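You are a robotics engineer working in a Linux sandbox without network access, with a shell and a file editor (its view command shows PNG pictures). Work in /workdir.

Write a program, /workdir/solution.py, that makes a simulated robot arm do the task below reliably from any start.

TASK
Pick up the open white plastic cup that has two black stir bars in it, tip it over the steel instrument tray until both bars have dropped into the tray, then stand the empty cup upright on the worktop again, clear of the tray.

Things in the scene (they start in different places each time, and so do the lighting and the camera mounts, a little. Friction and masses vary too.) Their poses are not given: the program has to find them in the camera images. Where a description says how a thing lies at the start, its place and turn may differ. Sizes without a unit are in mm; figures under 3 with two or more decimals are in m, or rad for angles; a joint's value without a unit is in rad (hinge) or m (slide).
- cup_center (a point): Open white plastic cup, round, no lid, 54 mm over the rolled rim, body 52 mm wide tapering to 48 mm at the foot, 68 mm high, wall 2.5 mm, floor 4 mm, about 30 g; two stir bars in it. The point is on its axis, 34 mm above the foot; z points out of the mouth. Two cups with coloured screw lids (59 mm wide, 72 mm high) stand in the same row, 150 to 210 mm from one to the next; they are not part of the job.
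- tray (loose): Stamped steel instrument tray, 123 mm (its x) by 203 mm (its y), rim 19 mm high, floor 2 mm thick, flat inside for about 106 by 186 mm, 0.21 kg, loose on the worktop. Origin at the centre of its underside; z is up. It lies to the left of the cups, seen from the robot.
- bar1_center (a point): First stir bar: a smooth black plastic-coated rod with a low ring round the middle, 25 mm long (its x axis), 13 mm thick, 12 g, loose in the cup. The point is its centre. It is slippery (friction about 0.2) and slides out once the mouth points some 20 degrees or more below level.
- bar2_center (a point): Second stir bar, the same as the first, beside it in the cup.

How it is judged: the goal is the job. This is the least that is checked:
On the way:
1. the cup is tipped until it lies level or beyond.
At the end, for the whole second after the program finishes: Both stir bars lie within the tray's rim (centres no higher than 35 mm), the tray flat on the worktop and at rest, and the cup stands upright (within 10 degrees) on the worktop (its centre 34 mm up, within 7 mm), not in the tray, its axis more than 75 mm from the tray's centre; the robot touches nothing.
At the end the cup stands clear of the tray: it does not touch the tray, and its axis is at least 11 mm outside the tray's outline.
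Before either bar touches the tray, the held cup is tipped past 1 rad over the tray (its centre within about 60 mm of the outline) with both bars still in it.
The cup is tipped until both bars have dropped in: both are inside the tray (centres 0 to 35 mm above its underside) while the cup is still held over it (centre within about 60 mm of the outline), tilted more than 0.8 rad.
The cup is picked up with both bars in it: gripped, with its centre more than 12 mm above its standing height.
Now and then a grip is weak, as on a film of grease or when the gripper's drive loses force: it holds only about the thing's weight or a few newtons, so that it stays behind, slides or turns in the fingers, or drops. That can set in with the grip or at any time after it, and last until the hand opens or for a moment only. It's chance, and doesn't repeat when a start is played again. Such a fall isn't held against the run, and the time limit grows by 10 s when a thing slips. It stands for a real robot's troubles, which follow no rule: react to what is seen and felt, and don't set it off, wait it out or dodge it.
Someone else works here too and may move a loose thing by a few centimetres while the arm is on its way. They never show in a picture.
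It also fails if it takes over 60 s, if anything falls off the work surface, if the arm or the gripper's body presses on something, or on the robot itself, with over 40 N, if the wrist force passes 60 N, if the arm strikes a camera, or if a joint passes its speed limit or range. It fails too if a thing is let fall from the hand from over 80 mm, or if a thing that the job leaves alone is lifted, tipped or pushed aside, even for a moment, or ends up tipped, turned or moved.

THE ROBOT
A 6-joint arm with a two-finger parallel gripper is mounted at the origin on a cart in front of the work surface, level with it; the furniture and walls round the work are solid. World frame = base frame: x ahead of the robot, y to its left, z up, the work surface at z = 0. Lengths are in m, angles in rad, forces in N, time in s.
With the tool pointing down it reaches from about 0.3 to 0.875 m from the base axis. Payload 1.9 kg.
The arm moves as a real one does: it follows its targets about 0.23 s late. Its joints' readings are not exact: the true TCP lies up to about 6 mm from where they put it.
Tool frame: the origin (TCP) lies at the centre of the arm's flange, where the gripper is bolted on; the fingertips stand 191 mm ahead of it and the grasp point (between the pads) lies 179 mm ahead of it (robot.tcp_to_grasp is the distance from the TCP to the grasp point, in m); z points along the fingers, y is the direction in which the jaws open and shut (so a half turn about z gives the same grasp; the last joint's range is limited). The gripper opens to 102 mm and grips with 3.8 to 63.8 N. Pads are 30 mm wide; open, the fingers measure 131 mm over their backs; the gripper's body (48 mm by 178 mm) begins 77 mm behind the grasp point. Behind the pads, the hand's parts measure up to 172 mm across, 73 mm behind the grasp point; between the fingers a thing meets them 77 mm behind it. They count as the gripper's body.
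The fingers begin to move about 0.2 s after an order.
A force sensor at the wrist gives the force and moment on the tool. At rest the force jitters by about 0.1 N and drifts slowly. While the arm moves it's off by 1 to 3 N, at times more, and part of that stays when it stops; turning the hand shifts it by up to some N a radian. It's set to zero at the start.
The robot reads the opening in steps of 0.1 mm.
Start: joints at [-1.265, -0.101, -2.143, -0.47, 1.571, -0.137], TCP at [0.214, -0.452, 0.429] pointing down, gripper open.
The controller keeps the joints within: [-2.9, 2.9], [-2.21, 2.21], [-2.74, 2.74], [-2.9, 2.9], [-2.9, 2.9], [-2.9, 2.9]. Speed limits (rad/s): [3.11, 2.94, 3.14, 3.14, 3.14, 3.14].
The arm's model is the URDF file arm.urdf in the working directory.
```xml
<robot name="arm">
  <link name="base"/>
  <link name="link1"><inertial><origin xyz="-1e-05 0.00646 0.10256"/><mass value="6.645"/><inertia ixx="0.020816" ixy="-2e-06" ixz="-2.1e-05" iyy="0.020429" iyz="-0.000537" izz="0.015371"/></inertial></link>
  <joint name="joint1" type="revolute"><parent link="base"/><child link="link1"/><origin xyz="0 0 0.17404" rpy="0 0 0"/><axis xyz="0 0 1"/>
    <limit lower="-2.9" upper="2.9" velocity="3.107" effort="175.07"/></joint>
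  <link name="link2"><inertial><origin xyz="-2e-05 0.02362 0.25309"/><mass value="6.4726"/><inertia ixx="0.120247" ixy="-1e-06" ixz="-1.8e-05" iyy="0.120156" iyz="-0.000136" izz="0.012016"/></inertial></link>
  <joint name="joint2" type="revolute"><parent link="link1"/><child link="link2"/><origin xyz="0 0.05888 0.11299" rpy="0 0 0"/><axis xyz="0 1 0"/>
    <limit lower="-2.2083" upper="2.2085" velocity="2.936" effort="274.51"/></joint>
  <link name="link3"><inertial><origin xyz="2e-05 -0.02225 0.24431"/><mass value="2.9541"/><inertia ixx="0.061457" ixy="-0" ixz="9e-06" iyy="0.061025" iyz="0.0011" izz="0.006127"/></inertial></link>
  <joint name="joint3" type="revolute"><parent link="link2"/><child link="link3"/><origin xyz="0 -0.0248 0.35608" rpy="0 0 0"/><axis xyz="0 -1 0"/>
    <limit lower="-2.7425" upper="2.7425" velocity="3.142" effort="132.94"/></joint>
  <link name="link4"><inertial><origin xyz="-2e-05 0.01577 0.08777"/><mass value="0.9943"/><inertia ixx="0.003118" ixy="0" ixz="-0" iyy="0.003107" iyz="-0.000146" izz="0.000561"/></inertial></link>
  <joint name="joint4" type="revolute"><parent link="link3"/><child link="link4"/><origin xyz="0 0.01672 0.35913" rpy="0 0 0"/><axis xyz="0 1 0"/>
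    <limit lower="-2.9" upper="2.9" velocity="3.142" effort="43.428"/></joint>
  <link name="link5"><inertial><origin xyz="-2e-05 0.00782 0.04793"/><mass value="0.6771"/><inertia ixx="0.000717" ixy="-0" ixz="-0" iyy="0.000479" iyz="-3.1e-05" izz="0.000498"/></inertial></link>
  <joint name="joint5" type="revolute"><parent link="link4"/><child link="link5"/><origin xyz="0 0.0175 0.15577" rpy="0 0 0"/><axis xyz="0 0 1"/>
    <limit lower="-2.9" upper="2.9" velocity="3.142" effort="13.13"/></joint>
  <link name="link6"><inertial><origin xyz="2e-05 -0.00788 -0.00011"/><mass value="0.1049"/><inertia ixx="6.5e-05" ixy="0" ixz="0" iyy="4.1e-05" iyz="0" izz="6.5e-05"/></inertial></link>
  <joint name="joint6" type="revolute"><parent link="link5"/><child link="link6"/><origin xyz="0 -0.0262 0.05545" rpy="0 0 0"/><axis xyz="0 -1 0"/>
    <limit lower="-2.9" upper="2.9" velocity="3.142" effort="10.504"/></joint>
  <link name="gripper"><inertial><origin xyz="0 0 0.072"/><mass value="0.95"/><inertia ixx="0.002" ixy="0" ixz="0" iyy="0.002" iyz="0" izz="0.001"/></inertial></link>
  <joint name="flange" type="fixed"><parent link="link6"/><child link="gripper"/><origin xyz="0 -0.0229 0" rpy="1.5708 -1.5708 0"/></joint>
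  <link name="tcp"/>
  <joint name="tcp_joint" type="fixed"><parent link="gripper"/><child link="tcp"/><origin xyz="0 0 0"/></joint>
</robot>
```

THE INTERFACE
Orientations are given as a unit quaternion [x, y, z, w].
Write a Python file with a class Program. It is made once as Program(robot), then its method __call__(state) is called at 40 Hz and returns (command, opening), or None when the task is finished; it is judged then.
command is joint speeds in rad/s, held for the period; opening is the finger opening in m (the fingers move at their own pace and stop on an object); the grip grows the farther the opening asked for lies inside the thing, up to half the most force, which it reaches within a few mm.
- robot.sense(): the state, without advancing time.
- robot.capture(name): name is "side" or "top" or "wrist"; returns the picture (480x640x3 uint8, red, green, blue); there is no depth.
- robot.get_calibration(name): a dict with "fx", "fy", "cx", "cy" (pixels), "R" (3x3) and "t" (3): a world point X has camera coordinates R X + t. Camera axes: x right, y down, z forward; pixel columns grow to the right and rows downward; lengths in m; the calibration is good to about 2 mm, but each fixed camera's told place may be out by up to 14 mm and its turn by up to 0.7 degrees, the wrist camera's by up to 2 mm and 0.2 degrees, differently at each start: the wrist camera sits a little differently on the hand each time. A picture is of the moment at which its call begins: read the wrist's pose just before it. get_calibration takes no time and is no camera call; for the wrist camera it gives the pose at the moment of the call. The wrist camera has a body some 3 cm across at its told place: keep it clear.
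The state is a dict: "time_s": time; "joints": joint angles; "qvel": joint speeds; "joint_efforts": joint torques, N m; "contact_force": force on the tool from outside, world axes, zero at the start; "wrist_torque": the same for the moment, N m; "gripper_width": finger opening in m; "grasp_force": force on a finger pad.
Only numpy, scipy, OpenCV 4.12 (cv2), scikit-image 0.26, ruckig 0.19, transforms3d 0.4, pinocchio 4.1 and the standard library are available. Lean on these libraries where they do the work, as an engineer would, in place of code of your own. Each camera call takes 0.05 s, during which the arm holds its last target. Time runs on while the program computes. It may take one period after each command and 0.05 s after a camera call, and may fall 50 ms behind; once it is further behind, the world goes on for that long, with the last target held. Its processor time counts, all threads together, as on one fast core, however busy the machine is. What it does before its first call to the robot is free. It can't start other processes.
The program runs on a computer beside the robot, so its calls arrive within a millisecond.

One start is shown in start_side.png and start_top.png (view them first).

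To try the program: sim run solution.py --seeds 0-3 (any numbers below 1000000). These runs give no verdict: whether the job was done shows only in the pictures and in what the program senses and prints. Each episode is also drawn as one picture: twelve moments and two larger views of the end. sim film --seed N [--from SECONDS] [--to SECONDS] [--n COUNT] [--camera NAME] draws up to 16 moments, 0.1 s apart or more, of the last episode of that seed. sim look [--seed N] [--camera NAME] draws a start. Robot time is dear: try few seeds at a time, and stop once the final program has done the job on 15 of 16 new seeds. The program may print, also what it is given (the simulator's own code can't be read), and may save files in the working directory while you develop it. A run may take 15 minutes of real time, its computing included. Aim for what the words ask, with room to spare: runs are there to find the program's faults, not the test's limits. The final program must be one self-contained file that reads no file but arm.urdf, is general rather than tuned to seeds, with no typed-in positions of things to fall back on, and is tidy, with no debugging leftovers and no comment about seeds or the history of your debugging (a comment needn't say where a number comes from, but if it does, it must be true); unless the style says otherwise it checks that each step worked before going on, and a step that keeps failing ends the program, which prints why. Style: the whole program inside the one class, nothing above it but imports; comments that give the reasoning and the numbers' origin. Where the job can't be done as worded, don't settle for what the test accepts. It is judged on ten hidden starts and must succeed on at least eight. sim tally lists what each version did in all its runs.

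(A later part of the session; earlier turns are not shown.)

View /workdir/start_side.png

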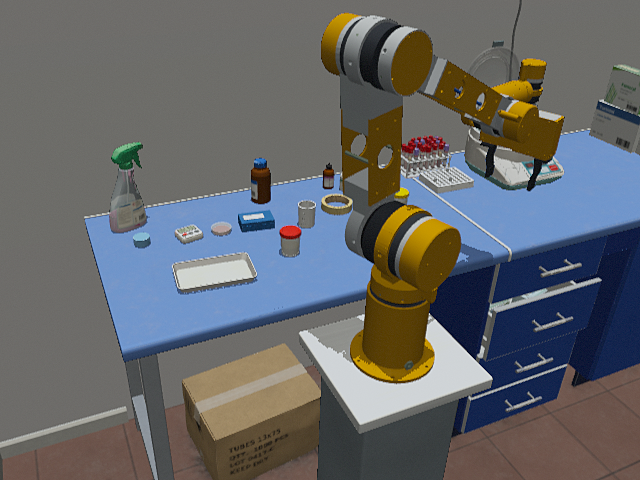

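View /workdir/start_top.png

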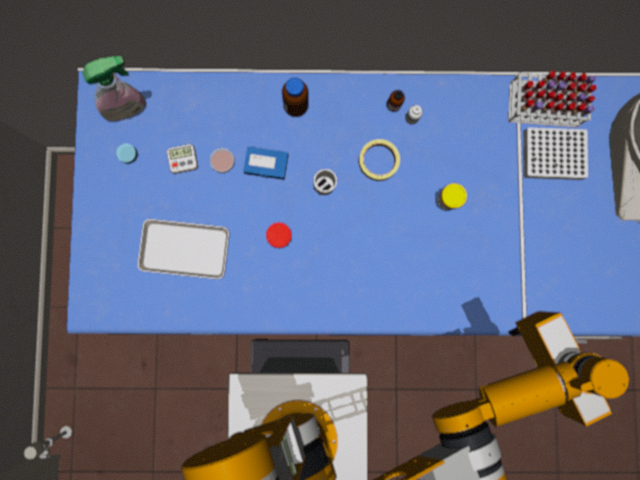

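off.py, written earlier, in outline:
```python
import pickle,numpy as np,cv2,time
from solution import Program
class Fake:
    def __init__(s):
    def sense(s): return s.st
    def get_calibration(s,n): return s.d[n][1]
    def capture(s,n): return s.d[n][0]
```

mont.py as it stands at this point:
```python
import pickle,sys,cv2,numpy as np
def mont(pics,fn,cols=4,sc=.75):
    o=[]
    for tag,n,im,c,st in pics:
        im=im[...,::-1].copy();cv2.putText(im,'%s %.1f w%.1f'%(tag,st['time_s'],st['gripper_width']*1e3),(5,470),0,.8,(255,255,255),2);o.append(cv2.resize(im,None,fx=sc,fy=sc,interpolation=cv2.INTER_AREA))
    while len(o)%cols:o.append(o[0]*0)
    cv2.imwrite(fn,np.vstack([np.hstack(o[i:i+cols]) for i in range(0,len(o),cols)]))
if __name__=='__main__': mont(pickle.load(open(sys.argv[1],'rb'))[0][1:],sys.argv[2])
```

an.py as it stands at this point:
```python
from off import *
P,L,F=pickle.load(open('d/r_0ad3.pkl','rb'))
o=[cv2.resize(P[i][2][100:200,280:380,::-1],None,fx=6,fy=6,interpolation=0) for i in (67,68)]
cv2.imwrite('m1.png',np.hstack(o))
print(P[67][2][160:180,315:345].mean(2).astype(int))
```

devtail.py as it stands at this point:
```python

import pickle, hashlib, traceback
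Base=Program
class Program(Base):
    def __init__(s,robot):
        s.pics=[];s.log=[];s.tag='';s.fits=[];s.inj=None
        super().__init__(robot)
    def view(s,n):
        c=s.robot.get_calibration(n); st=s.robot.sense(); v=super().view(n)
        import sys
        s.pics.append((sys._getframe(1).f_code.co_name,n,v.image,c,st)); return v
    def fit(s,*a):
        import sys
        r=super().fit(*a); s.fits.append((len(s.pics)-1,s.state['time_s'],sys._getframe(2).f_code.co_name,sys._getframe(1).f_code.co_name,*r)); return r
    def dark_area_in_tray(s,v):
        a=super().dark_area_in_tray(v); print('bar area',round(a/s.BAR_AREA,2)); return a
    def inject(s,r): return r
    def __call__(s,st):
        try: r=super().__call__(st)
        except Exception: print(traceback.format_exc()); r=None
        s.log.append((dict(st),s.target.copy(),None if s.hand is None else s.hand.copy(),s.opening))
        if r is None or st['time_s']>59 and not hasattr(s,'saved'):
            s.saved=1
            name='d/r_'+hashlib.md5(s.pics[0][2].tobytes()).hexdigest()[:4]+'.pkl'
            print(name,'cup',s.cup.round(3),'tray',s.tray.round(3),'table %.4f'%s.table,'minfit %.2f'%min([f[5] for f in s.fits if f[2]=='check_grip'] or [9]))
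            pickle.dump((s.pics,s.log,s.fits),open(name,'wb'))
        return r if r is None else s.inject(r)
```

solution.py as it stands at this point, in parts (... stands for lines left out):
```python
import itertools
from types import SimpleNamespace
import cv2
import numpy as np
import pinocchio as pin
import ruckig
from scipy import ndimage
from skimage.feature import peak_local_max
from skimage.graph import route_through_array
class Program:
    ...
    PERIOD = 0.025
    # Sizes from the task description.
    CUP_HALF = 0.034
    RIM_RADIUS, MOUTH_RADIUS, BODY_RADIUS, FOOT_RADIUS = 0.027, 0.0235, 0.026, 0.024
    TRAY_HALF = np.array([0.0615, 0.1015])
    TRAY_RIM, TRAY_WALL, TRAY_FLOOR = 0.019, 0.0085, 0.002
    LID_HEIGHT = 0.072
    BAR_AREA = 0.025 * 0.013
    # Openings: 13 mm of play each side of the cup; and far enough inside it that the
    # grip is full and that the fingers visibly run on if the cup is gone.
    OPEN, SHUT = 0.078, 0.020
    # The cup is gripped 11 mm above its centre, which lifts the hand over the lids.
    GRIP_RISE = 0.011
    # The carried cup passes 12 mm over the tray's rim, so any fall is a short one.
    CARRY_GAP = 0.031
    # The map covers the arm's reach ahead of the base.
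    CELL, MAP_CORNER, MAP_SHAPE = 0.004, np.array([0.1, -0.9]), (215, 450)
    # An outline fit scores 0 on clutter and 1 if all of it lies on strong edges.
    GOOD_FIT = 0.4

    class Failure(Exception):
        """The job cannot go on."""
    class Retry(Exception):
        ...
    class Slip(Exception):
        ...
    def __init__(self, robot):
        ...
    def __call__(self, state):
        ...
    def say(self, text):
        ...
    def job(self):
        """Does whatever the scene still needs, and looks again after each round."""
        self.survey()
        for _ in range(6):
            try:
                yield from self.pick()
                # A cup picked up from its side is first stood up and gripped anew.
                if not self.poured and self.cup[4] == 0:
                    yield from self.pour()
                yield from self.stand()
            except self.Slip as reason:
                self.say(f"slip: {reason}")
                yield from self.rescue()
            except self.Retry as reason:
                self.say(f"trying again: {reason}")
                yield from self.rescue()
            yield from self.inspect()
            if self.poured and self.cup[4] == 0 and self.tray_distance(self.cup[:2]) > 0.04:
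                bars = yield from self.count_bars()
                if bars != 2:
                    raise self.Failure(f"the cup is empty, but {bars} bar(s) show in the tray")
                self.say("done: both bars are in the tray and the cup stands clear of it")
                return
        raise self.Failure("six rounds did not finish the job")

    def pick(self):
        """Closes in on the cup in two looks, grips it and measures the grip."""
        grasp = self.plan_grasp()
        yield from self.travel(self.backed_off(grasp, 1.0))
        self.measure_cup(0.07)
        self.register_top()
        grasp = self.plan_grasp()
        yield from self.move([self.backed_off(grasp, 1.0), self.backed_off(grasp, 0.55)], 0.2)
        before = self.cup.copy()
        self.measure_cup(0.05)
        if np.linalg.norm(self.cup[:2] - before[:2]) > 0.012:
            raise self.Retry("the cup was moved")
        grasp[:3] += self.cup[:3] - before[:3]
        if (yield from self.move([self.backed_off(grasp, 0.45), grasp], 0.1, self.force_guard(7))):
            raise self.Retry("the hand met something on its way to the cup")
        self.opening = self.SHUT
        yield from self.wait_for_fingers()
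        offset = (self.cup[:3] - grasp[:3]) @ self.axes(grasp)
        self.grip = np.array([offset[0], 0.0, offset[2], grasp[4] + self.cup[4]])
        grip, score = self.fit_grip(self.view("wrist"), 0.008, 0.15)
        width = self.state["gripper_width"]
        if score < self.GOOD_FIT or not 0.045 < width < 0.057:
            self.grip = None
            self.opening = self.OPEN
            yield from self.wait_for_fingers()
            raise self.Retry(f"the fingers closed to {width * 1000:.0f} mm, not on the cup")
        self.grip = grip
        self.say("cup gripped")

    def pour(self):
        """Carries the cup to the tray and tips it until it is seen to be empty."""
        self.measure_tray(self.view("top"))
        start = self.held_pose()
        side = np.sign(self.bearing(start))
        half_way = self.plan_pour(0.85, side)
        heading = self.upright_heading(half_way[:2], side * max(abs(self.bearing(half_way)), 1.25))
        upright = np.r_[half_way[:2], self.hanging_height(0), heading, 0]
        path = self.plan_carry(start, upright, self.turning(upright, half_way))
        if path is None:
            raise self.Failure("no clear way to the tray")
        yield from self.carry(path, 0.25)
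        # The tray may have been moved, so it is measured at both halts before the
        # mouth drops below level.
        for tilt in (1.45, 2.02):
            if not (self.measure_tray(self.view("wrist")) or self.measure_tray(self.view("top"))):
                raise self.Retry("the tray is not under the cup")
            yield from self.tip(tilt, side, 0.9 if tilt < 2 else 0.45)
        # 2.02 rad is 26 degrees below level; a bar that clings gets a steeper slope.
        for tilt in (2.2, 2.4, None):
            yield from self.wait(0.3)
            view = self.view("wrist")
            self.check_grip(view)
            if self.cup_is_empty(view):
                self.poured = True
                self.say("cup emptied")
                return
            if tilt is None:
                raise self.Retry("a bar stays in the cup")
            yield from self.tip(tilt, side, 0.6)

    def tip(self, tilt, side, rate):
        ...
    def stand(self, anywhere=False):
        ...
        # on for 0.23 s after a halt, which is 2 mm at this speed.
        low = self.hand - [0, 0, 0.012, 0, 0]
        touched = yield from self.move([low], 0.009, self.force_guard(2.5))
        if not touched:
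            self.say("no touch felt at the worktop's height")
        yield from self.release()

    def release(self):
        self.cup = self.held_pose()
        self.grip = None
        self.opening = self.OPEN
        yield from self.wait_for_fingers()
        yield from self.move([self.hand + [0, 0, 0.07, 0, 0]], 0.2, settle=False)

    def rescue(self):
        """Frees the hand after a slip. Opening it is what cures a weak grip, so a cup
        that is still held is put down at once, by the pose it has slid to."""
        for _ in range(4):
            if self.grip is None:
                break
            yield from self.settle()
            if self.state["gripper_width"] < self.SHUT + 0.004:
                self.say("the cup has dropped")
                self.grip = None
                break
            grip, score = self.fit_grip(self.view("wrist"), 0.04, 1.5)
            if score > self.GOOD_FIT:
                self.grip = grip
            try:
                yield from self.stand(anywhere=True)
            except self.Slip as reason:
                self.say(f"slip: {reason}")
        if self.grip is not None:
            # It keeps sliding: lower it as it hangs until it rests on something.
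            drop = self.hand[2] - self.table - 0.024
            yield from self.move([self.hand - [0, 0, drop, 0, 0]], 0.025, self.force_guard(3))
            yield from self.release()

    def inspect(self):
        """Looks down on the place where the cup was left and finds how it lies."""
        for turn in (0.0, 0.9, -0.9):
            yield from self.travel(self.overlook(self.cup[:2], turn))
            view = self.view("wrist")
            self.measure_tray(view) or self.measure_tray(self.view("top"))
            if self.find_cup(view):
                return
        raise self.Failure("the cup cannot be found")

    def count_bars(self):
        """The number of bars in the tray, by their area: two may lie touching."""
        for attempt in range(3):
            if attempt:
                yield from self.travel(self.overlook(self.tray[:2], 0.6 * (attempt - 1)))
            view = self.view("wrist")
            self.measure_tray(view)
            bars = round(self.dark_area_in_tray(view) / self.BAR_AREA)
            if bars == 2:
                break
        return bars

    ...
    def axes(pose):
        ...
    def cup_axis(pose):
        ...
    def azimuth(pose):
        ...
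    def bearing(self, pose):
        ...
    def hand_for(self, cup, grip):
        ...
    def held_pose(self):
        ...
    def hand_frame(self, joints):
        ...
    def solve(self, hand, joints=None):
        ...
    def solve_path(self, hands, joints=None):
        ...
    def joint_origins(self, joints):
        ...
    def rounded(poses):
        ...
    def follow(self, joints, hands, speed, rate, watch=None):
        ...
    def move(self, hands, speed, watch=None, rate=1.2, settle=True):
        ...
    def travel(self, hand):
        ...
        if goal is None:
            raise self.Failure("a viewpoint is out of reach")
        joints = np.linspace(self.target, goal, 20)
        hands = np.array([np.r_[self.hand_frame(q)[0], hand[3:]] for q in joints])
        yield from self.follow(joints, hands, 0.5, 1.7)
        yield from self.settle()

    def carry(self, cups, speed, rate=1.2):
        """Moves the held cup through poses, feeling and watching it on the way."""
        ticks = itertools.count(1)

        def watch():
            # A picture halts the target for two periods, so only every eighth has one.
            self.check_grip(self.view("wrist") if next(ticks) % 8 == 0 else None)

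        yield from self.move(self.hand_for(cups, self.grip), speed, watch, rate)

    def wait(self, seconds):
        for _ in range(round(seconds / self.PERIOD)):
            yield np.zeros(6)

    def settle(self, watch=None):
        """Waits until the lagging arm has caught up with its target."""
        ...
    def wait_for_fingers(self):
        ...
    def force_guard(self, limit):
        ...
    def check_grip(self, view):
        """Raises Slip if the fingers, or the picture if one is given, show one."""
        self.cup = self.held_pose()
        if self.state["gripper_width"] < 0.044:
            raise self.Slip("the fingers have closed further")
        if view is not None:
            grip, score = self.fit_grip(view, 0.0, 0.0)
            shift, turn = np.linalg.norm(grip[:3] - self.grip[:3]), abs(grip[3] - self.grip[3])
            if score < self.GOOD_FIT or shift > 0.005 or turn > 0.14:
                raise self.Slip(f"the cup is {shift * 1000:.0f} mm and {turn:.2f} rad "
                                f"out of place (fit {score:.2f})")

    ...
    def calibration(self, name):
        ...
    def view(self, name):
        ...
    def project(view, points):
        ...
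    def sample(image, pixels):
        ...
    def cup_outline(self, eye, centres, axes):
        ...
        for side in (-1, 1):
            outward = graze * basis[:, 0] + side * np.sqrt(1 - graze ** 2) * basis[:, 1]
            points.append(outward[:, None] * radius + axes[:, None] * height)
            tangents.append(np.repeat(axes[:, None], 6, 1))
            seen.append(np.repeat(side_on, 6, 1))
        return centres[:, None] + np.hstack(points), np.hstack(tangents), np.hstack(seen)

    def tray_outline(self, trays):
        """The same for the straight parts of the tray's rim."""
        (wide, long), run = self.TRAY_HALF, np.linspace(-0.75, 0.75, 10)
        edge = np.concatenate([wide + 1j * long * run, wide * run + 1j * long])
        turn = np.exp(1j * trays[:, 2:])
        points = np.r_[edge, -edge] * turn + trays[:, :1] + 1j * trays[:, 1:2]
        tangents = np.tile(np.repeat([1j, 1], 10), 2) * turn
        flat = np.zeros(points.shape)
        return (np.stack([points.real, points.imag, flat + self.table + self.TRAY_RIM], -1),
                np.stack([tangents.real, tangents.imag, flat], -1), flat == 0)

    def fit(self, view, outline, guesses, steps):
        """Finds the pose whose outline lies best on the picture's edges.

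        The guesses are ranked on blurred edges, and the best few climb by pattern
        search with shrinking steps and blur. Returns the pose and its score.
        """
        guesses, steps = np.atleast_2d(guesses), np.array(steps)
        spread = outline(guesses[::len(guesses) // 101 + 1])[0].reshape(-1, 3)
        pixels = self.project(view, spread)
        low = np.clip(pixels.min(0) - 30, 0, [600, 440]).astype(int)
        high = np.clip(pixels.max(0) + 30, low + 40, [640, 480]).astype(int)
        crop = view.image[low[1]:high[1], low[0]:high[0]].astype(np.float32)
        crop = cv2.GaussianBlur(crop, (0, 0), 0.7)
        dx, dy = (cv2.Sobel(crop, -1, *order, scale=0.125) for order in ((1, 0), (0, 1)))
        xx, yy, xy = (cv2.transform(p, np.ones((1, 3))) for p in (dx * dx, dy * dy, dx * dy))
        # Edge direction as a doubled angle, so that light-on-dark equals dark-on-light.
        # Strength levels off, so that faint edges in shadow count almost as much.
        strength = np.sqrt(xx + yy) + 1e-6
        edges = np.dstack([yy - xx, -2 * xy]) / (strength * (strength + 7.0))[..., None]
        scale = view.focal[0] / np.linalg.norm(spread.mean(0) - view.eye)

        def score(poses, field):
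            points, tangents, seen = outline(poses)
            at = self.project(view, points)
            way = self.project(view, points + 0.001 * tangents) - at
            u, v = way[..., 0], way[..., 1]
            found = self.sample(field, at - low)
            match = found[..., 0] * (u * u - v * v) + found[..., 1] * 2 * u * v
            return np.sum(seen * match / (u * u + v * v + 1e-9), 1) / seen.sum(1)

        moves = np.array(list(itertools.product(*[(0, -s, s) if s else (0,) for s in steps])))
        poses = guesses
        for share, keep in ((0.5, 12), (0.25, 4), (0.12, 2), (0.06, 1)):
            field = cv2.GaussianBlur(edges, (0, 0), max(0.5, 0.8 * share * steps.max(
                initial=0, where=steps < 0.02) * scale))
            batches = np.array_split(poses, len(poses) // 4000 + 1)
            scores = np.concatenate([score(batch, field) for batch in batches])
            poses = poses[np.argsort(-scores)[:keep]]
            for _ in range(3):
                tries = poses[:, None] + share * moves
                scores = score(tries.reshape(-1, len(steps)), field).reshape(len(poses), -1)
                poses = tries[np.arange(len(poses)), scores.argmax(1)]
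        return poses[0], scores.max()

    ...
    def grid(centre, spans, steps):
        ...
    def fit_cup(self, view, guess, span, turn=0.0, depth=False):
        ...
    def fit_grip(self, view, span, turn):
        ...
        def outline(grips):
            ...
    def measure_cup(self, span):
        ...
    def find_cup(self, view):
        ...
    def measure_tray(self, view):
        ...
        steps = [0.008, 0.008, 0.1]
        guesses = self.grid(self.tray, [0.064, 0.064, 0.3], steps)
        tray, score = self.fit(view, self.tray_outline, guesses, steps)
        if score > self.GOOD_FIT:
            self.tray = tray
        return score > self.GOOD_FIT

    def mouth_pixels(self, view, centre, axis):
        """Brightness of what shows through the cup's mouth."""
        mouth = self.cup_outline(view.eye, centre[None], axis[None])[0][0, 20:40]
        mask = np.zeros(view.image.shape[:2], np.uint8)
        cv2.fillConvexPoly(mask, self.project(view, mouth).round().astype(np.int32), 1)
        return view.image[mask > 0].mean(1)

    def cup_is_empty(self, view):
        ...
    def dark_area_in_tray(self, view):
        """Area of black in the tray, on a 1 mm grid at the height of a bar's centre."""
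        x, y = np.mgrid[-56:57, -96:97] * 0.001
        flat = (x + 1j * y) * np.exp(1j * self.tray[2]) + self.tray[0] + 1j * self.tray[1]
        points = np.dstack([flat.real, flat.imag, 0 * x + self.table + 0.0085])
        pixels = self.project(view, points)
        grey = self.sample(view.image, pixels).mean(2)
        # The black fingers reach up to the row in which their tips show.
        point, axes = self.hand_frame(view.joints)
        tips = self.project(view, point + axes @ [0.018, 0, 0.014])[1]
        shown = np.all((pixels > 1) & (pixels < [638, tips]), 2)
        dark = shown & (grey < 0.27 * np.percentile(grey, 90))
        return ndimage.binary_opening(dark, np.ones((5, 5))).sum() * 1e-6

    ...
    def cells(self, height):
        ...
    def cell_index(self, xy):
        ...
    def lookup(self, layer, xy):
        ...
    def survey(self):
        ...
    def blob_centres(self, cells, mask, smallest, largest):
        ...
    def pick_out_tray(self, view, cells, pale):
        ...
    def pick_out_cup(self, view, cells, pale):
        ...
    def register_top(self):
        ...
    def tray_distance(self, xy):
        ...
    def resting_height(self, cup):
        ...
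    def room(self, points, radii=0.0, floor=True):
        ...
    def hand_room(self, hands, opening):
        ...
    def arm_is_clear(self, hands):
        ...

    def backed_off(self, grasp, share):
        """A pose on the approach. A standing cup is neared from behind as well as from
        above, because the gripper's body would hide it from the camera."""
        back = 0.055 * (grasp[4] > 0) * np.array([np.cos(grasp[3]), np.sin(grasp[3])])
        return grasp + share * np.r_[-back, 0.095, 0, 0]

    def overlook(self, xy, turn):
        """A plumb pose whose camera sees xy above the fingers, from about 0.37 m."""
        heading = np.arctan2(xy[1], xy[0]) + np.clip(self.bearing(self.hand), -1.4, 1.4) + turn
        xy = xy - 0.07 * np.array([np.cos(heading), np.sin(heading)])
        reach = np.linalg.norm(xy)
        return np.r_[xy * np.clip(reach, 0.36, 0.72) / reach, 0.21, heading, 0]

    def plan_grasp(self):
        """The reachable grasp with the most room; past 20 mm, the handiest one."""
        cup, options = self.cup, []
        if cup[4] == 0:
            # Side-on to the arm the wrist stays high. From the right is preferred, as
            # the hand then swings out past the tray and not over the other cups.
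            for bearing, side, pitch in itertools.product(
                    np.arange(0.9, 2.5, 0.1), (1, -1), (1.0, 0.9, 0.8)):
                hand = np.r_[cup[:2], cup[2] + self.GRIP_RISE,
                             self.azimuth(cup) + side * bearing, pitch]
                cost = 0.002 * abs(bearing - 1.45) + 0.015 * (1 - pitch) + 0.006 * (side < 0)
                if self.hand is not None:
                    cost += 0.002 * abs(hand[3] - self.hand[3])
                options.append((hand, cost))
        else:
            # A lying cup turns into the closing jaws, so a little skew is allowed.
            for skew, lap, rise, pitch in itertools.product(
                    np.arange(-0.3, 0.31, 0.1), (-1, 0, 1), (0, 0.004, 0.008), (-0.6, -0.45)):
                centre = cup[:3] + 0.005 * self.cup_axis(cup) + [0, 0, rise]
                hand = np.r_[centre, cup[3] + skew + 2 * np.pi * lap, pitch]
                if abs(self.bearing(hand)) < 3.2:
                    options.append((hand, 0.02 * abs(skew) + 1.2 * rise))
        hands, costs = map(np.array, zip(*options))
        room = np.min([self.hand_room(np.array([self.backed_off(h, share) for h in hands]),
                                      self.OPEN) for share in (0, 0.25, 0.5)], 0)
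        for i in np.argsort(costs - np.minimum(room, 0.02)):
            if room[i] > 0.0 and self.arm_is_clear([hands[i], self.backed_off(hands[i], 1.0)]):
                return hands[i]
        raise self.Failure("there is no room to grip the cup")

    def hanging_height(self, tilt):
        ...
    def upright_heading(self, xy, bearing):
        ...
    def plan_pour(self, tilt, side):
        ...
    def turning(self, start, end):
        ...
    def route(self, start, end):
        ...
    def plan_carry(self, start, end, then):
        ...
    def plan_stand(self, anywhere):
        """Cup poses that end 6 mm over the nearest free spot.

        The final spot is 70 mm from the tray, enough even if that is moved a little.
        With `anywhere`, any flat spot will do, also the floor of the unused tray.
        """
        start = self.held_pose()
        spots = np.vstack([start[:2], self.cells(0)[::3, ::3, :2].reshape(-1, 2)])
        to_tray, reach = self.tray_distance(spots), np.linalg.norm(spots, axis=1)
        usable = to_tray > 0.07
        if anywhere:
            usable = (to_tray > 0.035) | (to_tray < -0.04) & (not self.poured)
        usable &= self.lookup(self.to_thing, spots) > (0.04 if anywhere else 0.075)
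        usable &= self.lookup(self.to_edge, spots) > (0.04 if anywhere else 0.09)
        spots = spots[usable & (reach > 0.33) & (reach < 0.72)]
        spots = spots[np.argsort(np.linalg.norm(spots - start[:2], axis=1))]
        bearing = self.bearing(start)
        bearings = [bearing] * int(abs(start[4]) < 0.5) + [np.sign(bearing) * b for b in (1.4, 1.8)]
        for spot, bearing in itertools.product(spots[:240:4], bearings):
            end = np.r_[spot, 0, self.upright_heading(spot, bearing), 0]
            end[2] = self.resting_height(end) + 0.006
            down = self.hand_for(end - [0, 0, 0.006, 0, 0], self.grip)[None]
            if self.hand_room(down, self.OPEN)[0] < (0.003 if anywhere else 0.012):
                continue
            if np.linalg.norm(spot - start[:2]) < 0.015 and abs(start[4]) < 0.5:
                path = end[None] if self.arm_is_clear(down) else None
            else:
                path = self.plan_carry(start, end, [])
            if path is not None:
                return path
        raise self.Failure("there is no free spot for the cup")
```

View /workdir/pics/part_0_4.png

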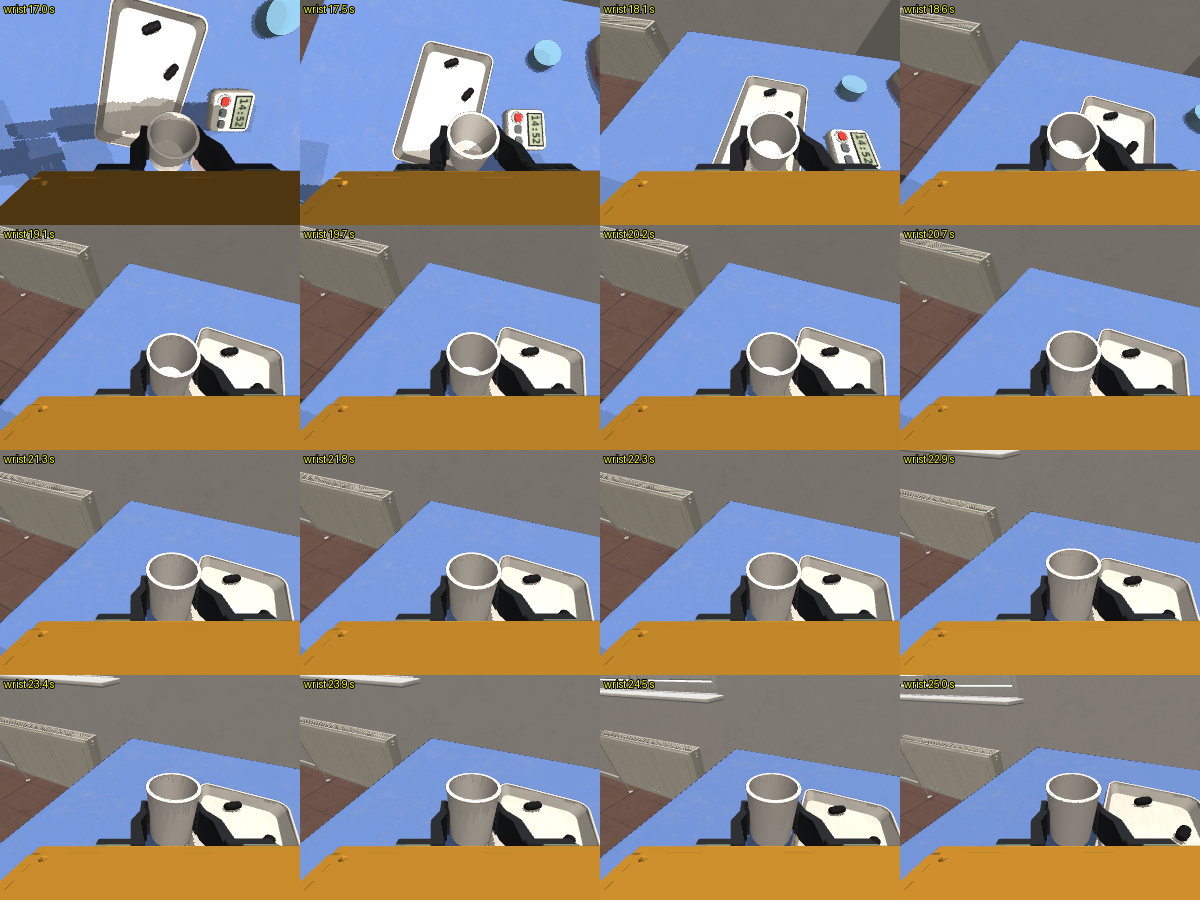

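```bash
cd /workdir; sim film --seed 4 --from 10 --to 30 --n 12 --camera top
```

View /workdir/pics/film_7_4.png

```text
picture: /workdir/pics/part_1_4.png
```

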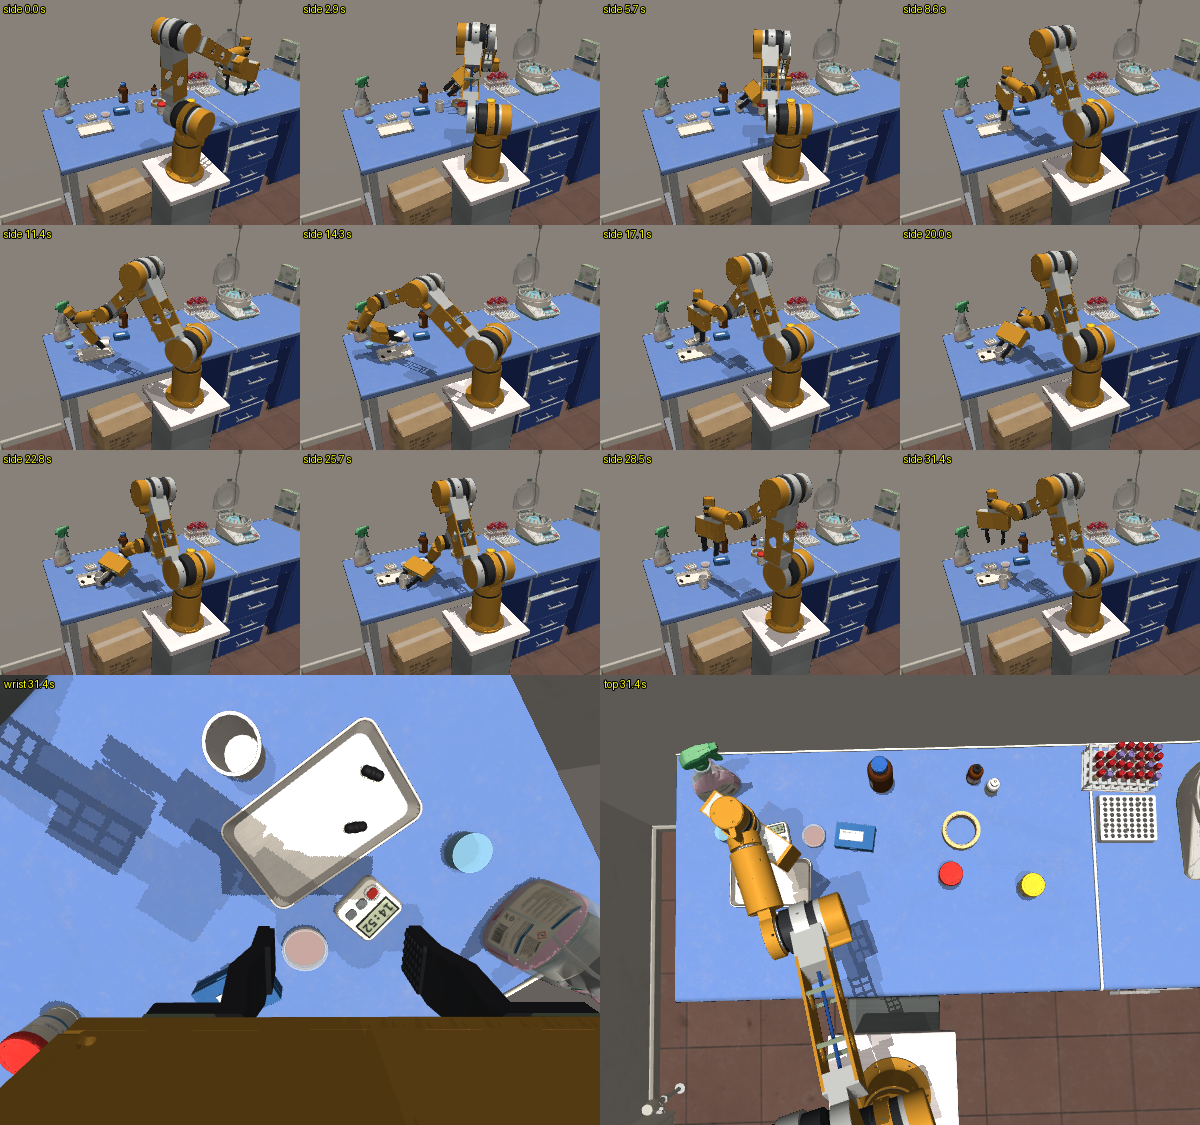

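```bash
cd /workdir; cat > ed.py <<'E'
s=open('solution.py').read()
def rep(a,b):
    global s
    assert s.count(a)==1,(s.count(a),a)
    s=s.replace(a,b)
def sub(a,b,new):
    global s
    assert s.count(a)==1,a
    i=s.index(a);j=s.index(b,i)
    s=s[:i]+new+s[j:]
def save(): open('solution.py','w').write(s)
E
python - <<'E'
from ed import *
rep("    BAR_AREA = 0.025 * 0.013\n","    # A bar seen from above, less its rounded ends and the step beside its ring.\n    BAR_AREA = 0.75 * 0.025 * 0.013\n")
rep("self.tray_distance(self.cup[:2]) > 0.04:","self.tray_distance(self.cup[:2]) > 0.035:")
sub("        # The tray may have been moved, so","    def release",'''        # With the hand about plumb the wrist camera sees the whole tray, which may have
        # been moved in the meantime.
        if not self.look_at_tray():
            raise self.Retry("the tray is not under the cup")
        # The bars start to slide at about level, and a slow tip from there lets them
        # out gently. 2.02 rad is 26 degrees below level; a bar that clings gets more.
        yield from self.tip(1.5, side, 1.1, settle=False)
        for tilt in (2.02, 2.2, 2.4):
            yield from self.tip(tilt, side, 0.55)
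            yield from self.wait(0.2)
            view = self.view("wrist")
            self.check_grip(view)
            if self.cup_is_empty(view):
                break
        else:
            raise self.Retry("a bar stays in the cup")
        self.poured = True
        self.say("cup emptied")
        yield from self.tip(0.85, side, 1.2)
        self.look_at_tray()

    def tip(self, tilt, side, rate, settle=True):
        path = self.turning(self.held_pose(), self.plan_pour(tilt, side))
        yield from self.carry(path, 0.15, rate, settle)

    def stand(self, anywhere=False):
        """Stands the held cup on the nearest free spot, lets go and backs away."""
        yield from self.carry(self.plan_stand(anywhere), 0.2)
        yield from self.feel_down(self.FEEL_GAP + 0.008)
        yield from self.release()

    def feel_down(self, depth):
        """Lowers the cup until it touches. The arm is stiff and runs on after a halt,
        so the grip is first eased, to let the cup slide in the pads instead."""
        self.opening = self.state["gripper_width"] - 0.0006
        yield from self.wait(0.15)
        low = self.hand - [0, 0, depth, 0, 0]
        if not (yield from self.move([low], 0.012, self.force_guard(2.0))):
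            self.say("no touch felt under the cup")

''')
rep('''    # The map covers''','''    # The worktop is felt for from this far above it: the arm's 6 mm of error, and some.
    FEEL_GAP = 0.009
    # The map covers''')
rep('''            drop = self.hand[2] - self.table - 0.024
            yield from self.move([self.hand - [0, 0, drop, 0, 0]], 0.025, self.force_guard(3))
''','''            yield from self.feel_down(self.hand[2] - self.table - 0.024)
''')
rep('''                self.grip = grip
            try:''','''                self.grip = grip
            self.look_at_tray()
            try:''')
sub("    def inspect(self)","    def count_bars",'''    def inspect(self):
        """Looks down on the place where the cup was left and finds how it lies."""
        for turn in (0.0, 0.9, -0.9):
            # A tray close by is taken into the same picture.
            to_tray = self.tray[:2] - self.cup[:2]
            aim = self.cup[:2] + 0.6 * to_tray * (self.poured and np.linalg.norm(to_tray) < 0.21)
            yield from self.travel(self.overlook(aim, turn))
            self.look_at_tray()
            if self.find_cup(self.view("wrist")):
                return
        raise self.Failure("the cup cannot be found")

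''')
rep('''            view = self.view("wrist")
            self.measure_tray(view)
            bars = round(self.dark_area_in_tray(view) / self.BAR_AREA)
''','''            bars = round(self.dark_area_in_tray(self.view("wrist")) / self.BAR_AREA)
''')
sub("    def carry(self","    def wait(self",'''    def carry(self, cups, speed, rate=1.2, settle=True):
        """Moves the held cup through poses, feeling and watching it on the way."""
        forces = []

        def watch():
            # Motion shifts the force reading by up to 3 N; a knock is far quicker.
            forces.append(np.array(self.state["contact_force"]))
            if np.linalg.norm(forces[-1] - forces[-6:][0]) > 8:
                raise self.Slip("the cup has met something")
            # A picture halts the target for two periods, so only every eighth has one.
            self.check_grip(self.view("wrist") if len(forces) % 8 == 0 else None)

        yield from self.move(self.hand_for(cups, self.grip), speed, watch, rate, settle)

''')
sub("            shift, turn = np.linalg.norm(grip[:3]","                raise self.Slip(f",'''            # The mouth is what the camera pins down best. Shade weakens the fit a little.
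            mouths = [g[:3] + self.CUP_HALF * np.array([np.sin(g[3]), 0, -np.cos(g[3])])
                      for g in (grip, self.grip)]
            shift, turn = np.linalg.norm(mouths[0] - mouths[1]), abs(grip[3] - self.grip[3])
            if score < 0.75 * self.GOOD_FIT or shift > 0.0045 or turn > 0.18:
''')
sub("    def tray_outline","    def fit(self",'''    def tray_outline(self, trays):
        """The same for the straight parts of the tray's rim and of its floor's edge."""
        run = np.linspace(-0.75, 0.75, 7)
        edges = [np.r_[wide + 1j * long * run, wide * run + 1j * long] * sign
                 for wide, long in (self.TRAY_HALF, self.TRAY_HALF - self.TRAY_WALL)
                 for sign in (1, -1)]
        turn = np.exp(1j * trays[:, 2:])
        points = np.concatenate(edges) * turn + trays[:, :1] + 1j * trays[:, 1:2]
        tangents = np.tile(np.repeat([1j, 1], 7), 4) * turn
        flat = np.zeros(points.shape)
        height = self.table + np.repeat([self.TRAY_RIM, self.TRAY_FLOOR], 28)
        return (np.stack([points.real, points.imag, flat + height], -1),
                np.stack([tangents.real, tangents.imag, flat], -1), flat == 0)

''')
rep("    def mouth_pixels",'''    def look_at_tray(self):
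        return self.measure_tray(self.view("wrist")) or self.measure_tray(self.view("top"))

    def mouth_pixels''')
rep('''        dark = shown & (grey < 0.27 * np.percentile(grey, 90))
''','''        # Shadows keep about 0.4 of the floor's brightness. Glints leave holes in a bar.
        black, white = np.percentile(grey, [0.3, 90])
        dark = grey < min(black + 0.24 * (white - black), 0.45 * white)
        dark = ndimage.binary_fill_holes(dark & shown)
''')
sub("    def overlook","    def plan_grasp",'''    def overlook(self, xy, turn):
        """A plumb pose with room round it whose camera sees xy clear of the fingers."""
        wanted = np.clip(self.bearing(self.hand), -1.4, 1.4) + turn
        for height, change in itertools.product((0.24, 0.32), (0, 0.5, -0.5, 1, -1, 2, -2, 3, -3)):
            heading = np.arctan2(xy[1], xy[0]) + wanted + change
            below = xy - 0.085 * np.array([np.cos(heading), np.sin(heading)])
            reach = np.linalg.norm(below)
            hand = np.r_[below * np.clip(reach, 0.36, 0.72) / reach, height, heading, 0]
            if self.hand_room(hand[None], self.OPEN)[0] > 0.02 and self.arm_is_clear([hand]):
                return hand
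        raise self.Failure("there is no room to look from above")

''')
rep("that end 6 mm over the nearest","that end just over the nearest")
rep("(to_tray > 0.035) |","(to_tray > 0.045) |")
rep("self.resting_height(end) + 0.006","self.resting_height(end) + self.FEEL_GAP")
rep("end - [0, 0, 0.006, 0, 0]","end - [0, 0, self.FEEL_GAP, 0, 0]")
rep("strength + 7.0","strength + 5.0")
save()
E
python - <<'E'
s=open('/workdir/devtail.py').read()
s=s.replace("n,v.image,c,st","n,v.image.copy(),c,st").replace("pickle.dump((s.pics,","pickle.dump(([(a,b,cv2.imencode('.jpg',im,[1,97])[1],c,d) for a,b,im,c,d in s.pics],")
s=s.replace("""r=super().fit(*a); s.fits""","""r=super().fit(*a)
        if sys._getframe(1).f_code.co_name=='measure_tray': s.tag+=' %.0f%s:%.2f'%(s.state['time_s'],s.pics[-1][1][0],r[1])+('(%.0f)'%(1e3*np.linalg.norm(r[0][:2]-s.tray[:2])))
        s.fits""").replace("            pickle.dump(","            print('  tray fits',s.tag)\n            pickle.dump(")
s=s.replace("if r is None or st['time_s']>59 and not hasattr(s,'saved'):","if r is None:")
open('/workdir/devtail.py','w').write(s)
E
cat >> mont.py <<'E'
def load(n):
    P,L,F=pickle.load(open('d/r_%s.pkl'%n,'rb'))
    return [(a,b,im if im.ndim==3 else cv2.imdecode(im,1),c,d) for a,b,im,c,d in P],L,F
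E
cat > an.py <<'E'
from off import *
from mont import load
P,L,F=load('0ad3')
r=Fake();p=Program(r);p.top_shift[:2]=[-.0045,.0067];p.table=.001
st_=[.008,.008,.1]
for i in list(range(5,69,2))+[28,36,64,66,68]:
    tag,n,im,c,st=P[i];r.d[n]=(im,c);r.st=st;v=p.view(n);p.tray=np.array([.388,.312,.401])
    tr,s=p.fit(v,p.tray_outline,p.grid(p.tray+[.003,.02,0],[.064,.064,.3],st_),st_)
    print(i,n,tag,'%.2f'%s,((tr-p.tray)*1000).round(), '%.2f'%(p.dark_area_in_tray(v)/p.BAR_AREA) if i>63 else '')
E
python an.py; OMP_NUM_THREADS=1 python off.py | grep -c FAIL
```

```text
5 top pour 0.82 [  6. -22.  19.] 
7 wrist watch 0.06 [ 83. -21. 187.] 
9 wrist watch 0.15 [ 40. -14. 132.] 
11 wrist watch 0.48 [  8. -26.   0.] 
13 wrist watch 0.75 [  9. -26.   6.] 
15 wrist watch 0.79 [ 10. -24.  12.] 
17 wrist watch 0.83 [-0. -2.  6.] 
19 wrist watch 0.81 [-1. -1. -6.] 
21 wrist watch 0.57 [ -1.   1. -12.] 
23 wrist watch 0.63 [ 0. -0. 18.] 
25 wrist watch 0.68 [0. 0. 0.] 
27 wrist watch 0.64 [-0.  1.  0.] 
29 wrist watch 0.65 [-0.  1. 12.] 
31 wrist watch 0.55 [-1.  1.  0.] 
33 wrist watch 0.36 [-1.  4.  6.] 
35 wrist pour 0.34 [-2.  5.  6.] 
37 wrist watch 0.33 [-2.  5.  0.] 
39 wrist watch 0.34 [ 15. -33.  12.] 
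41 wrist watch 0.34 [-0.  1.  6.] 
43 wrist watch 0.38 [-0.  2.  6.] 
45 wrist watch 0.42 [-1.  4.  0.] 
47 wrist pour 0.40 [-2.  5. -6.] 
49 wrist watch 0.40 [-1.  5.  0.] 
51 wrist watch 0.36 [-1.  3.  0.] 
53 wrist watch 0.35 [-0.  1.  0.] 
55 wrist watch 0.58 [-1.  1.  0.] 
57 wrist watch 0.51 [ 1.  0. 13.] 
59 wrist watch 0.63 [ -0.  -2. -13.] 
61 wrist watch 0.64 [ 1. -3. 12.] 
63 wrist stand 0.81 [-0. -2.  0.] 
65 top inspect 0.83 [-6. -2. 13.] 0.00
67 wrist count_bars 0.79 [-0.  1.  6.] 1.69
28 wrist pour 0.65 [-0.  1.  6.] 
36 top pour 0.46 [-5. -6. 19.] 
64 wrist inspect 0.39 [-1.  1.  6.] 0.00
66 wrist count_bars 0.39 [-1.  1.  6.] 0.00
68 wrist count_bars 0.78 [-0.  0.  0.] 1.77
0
```

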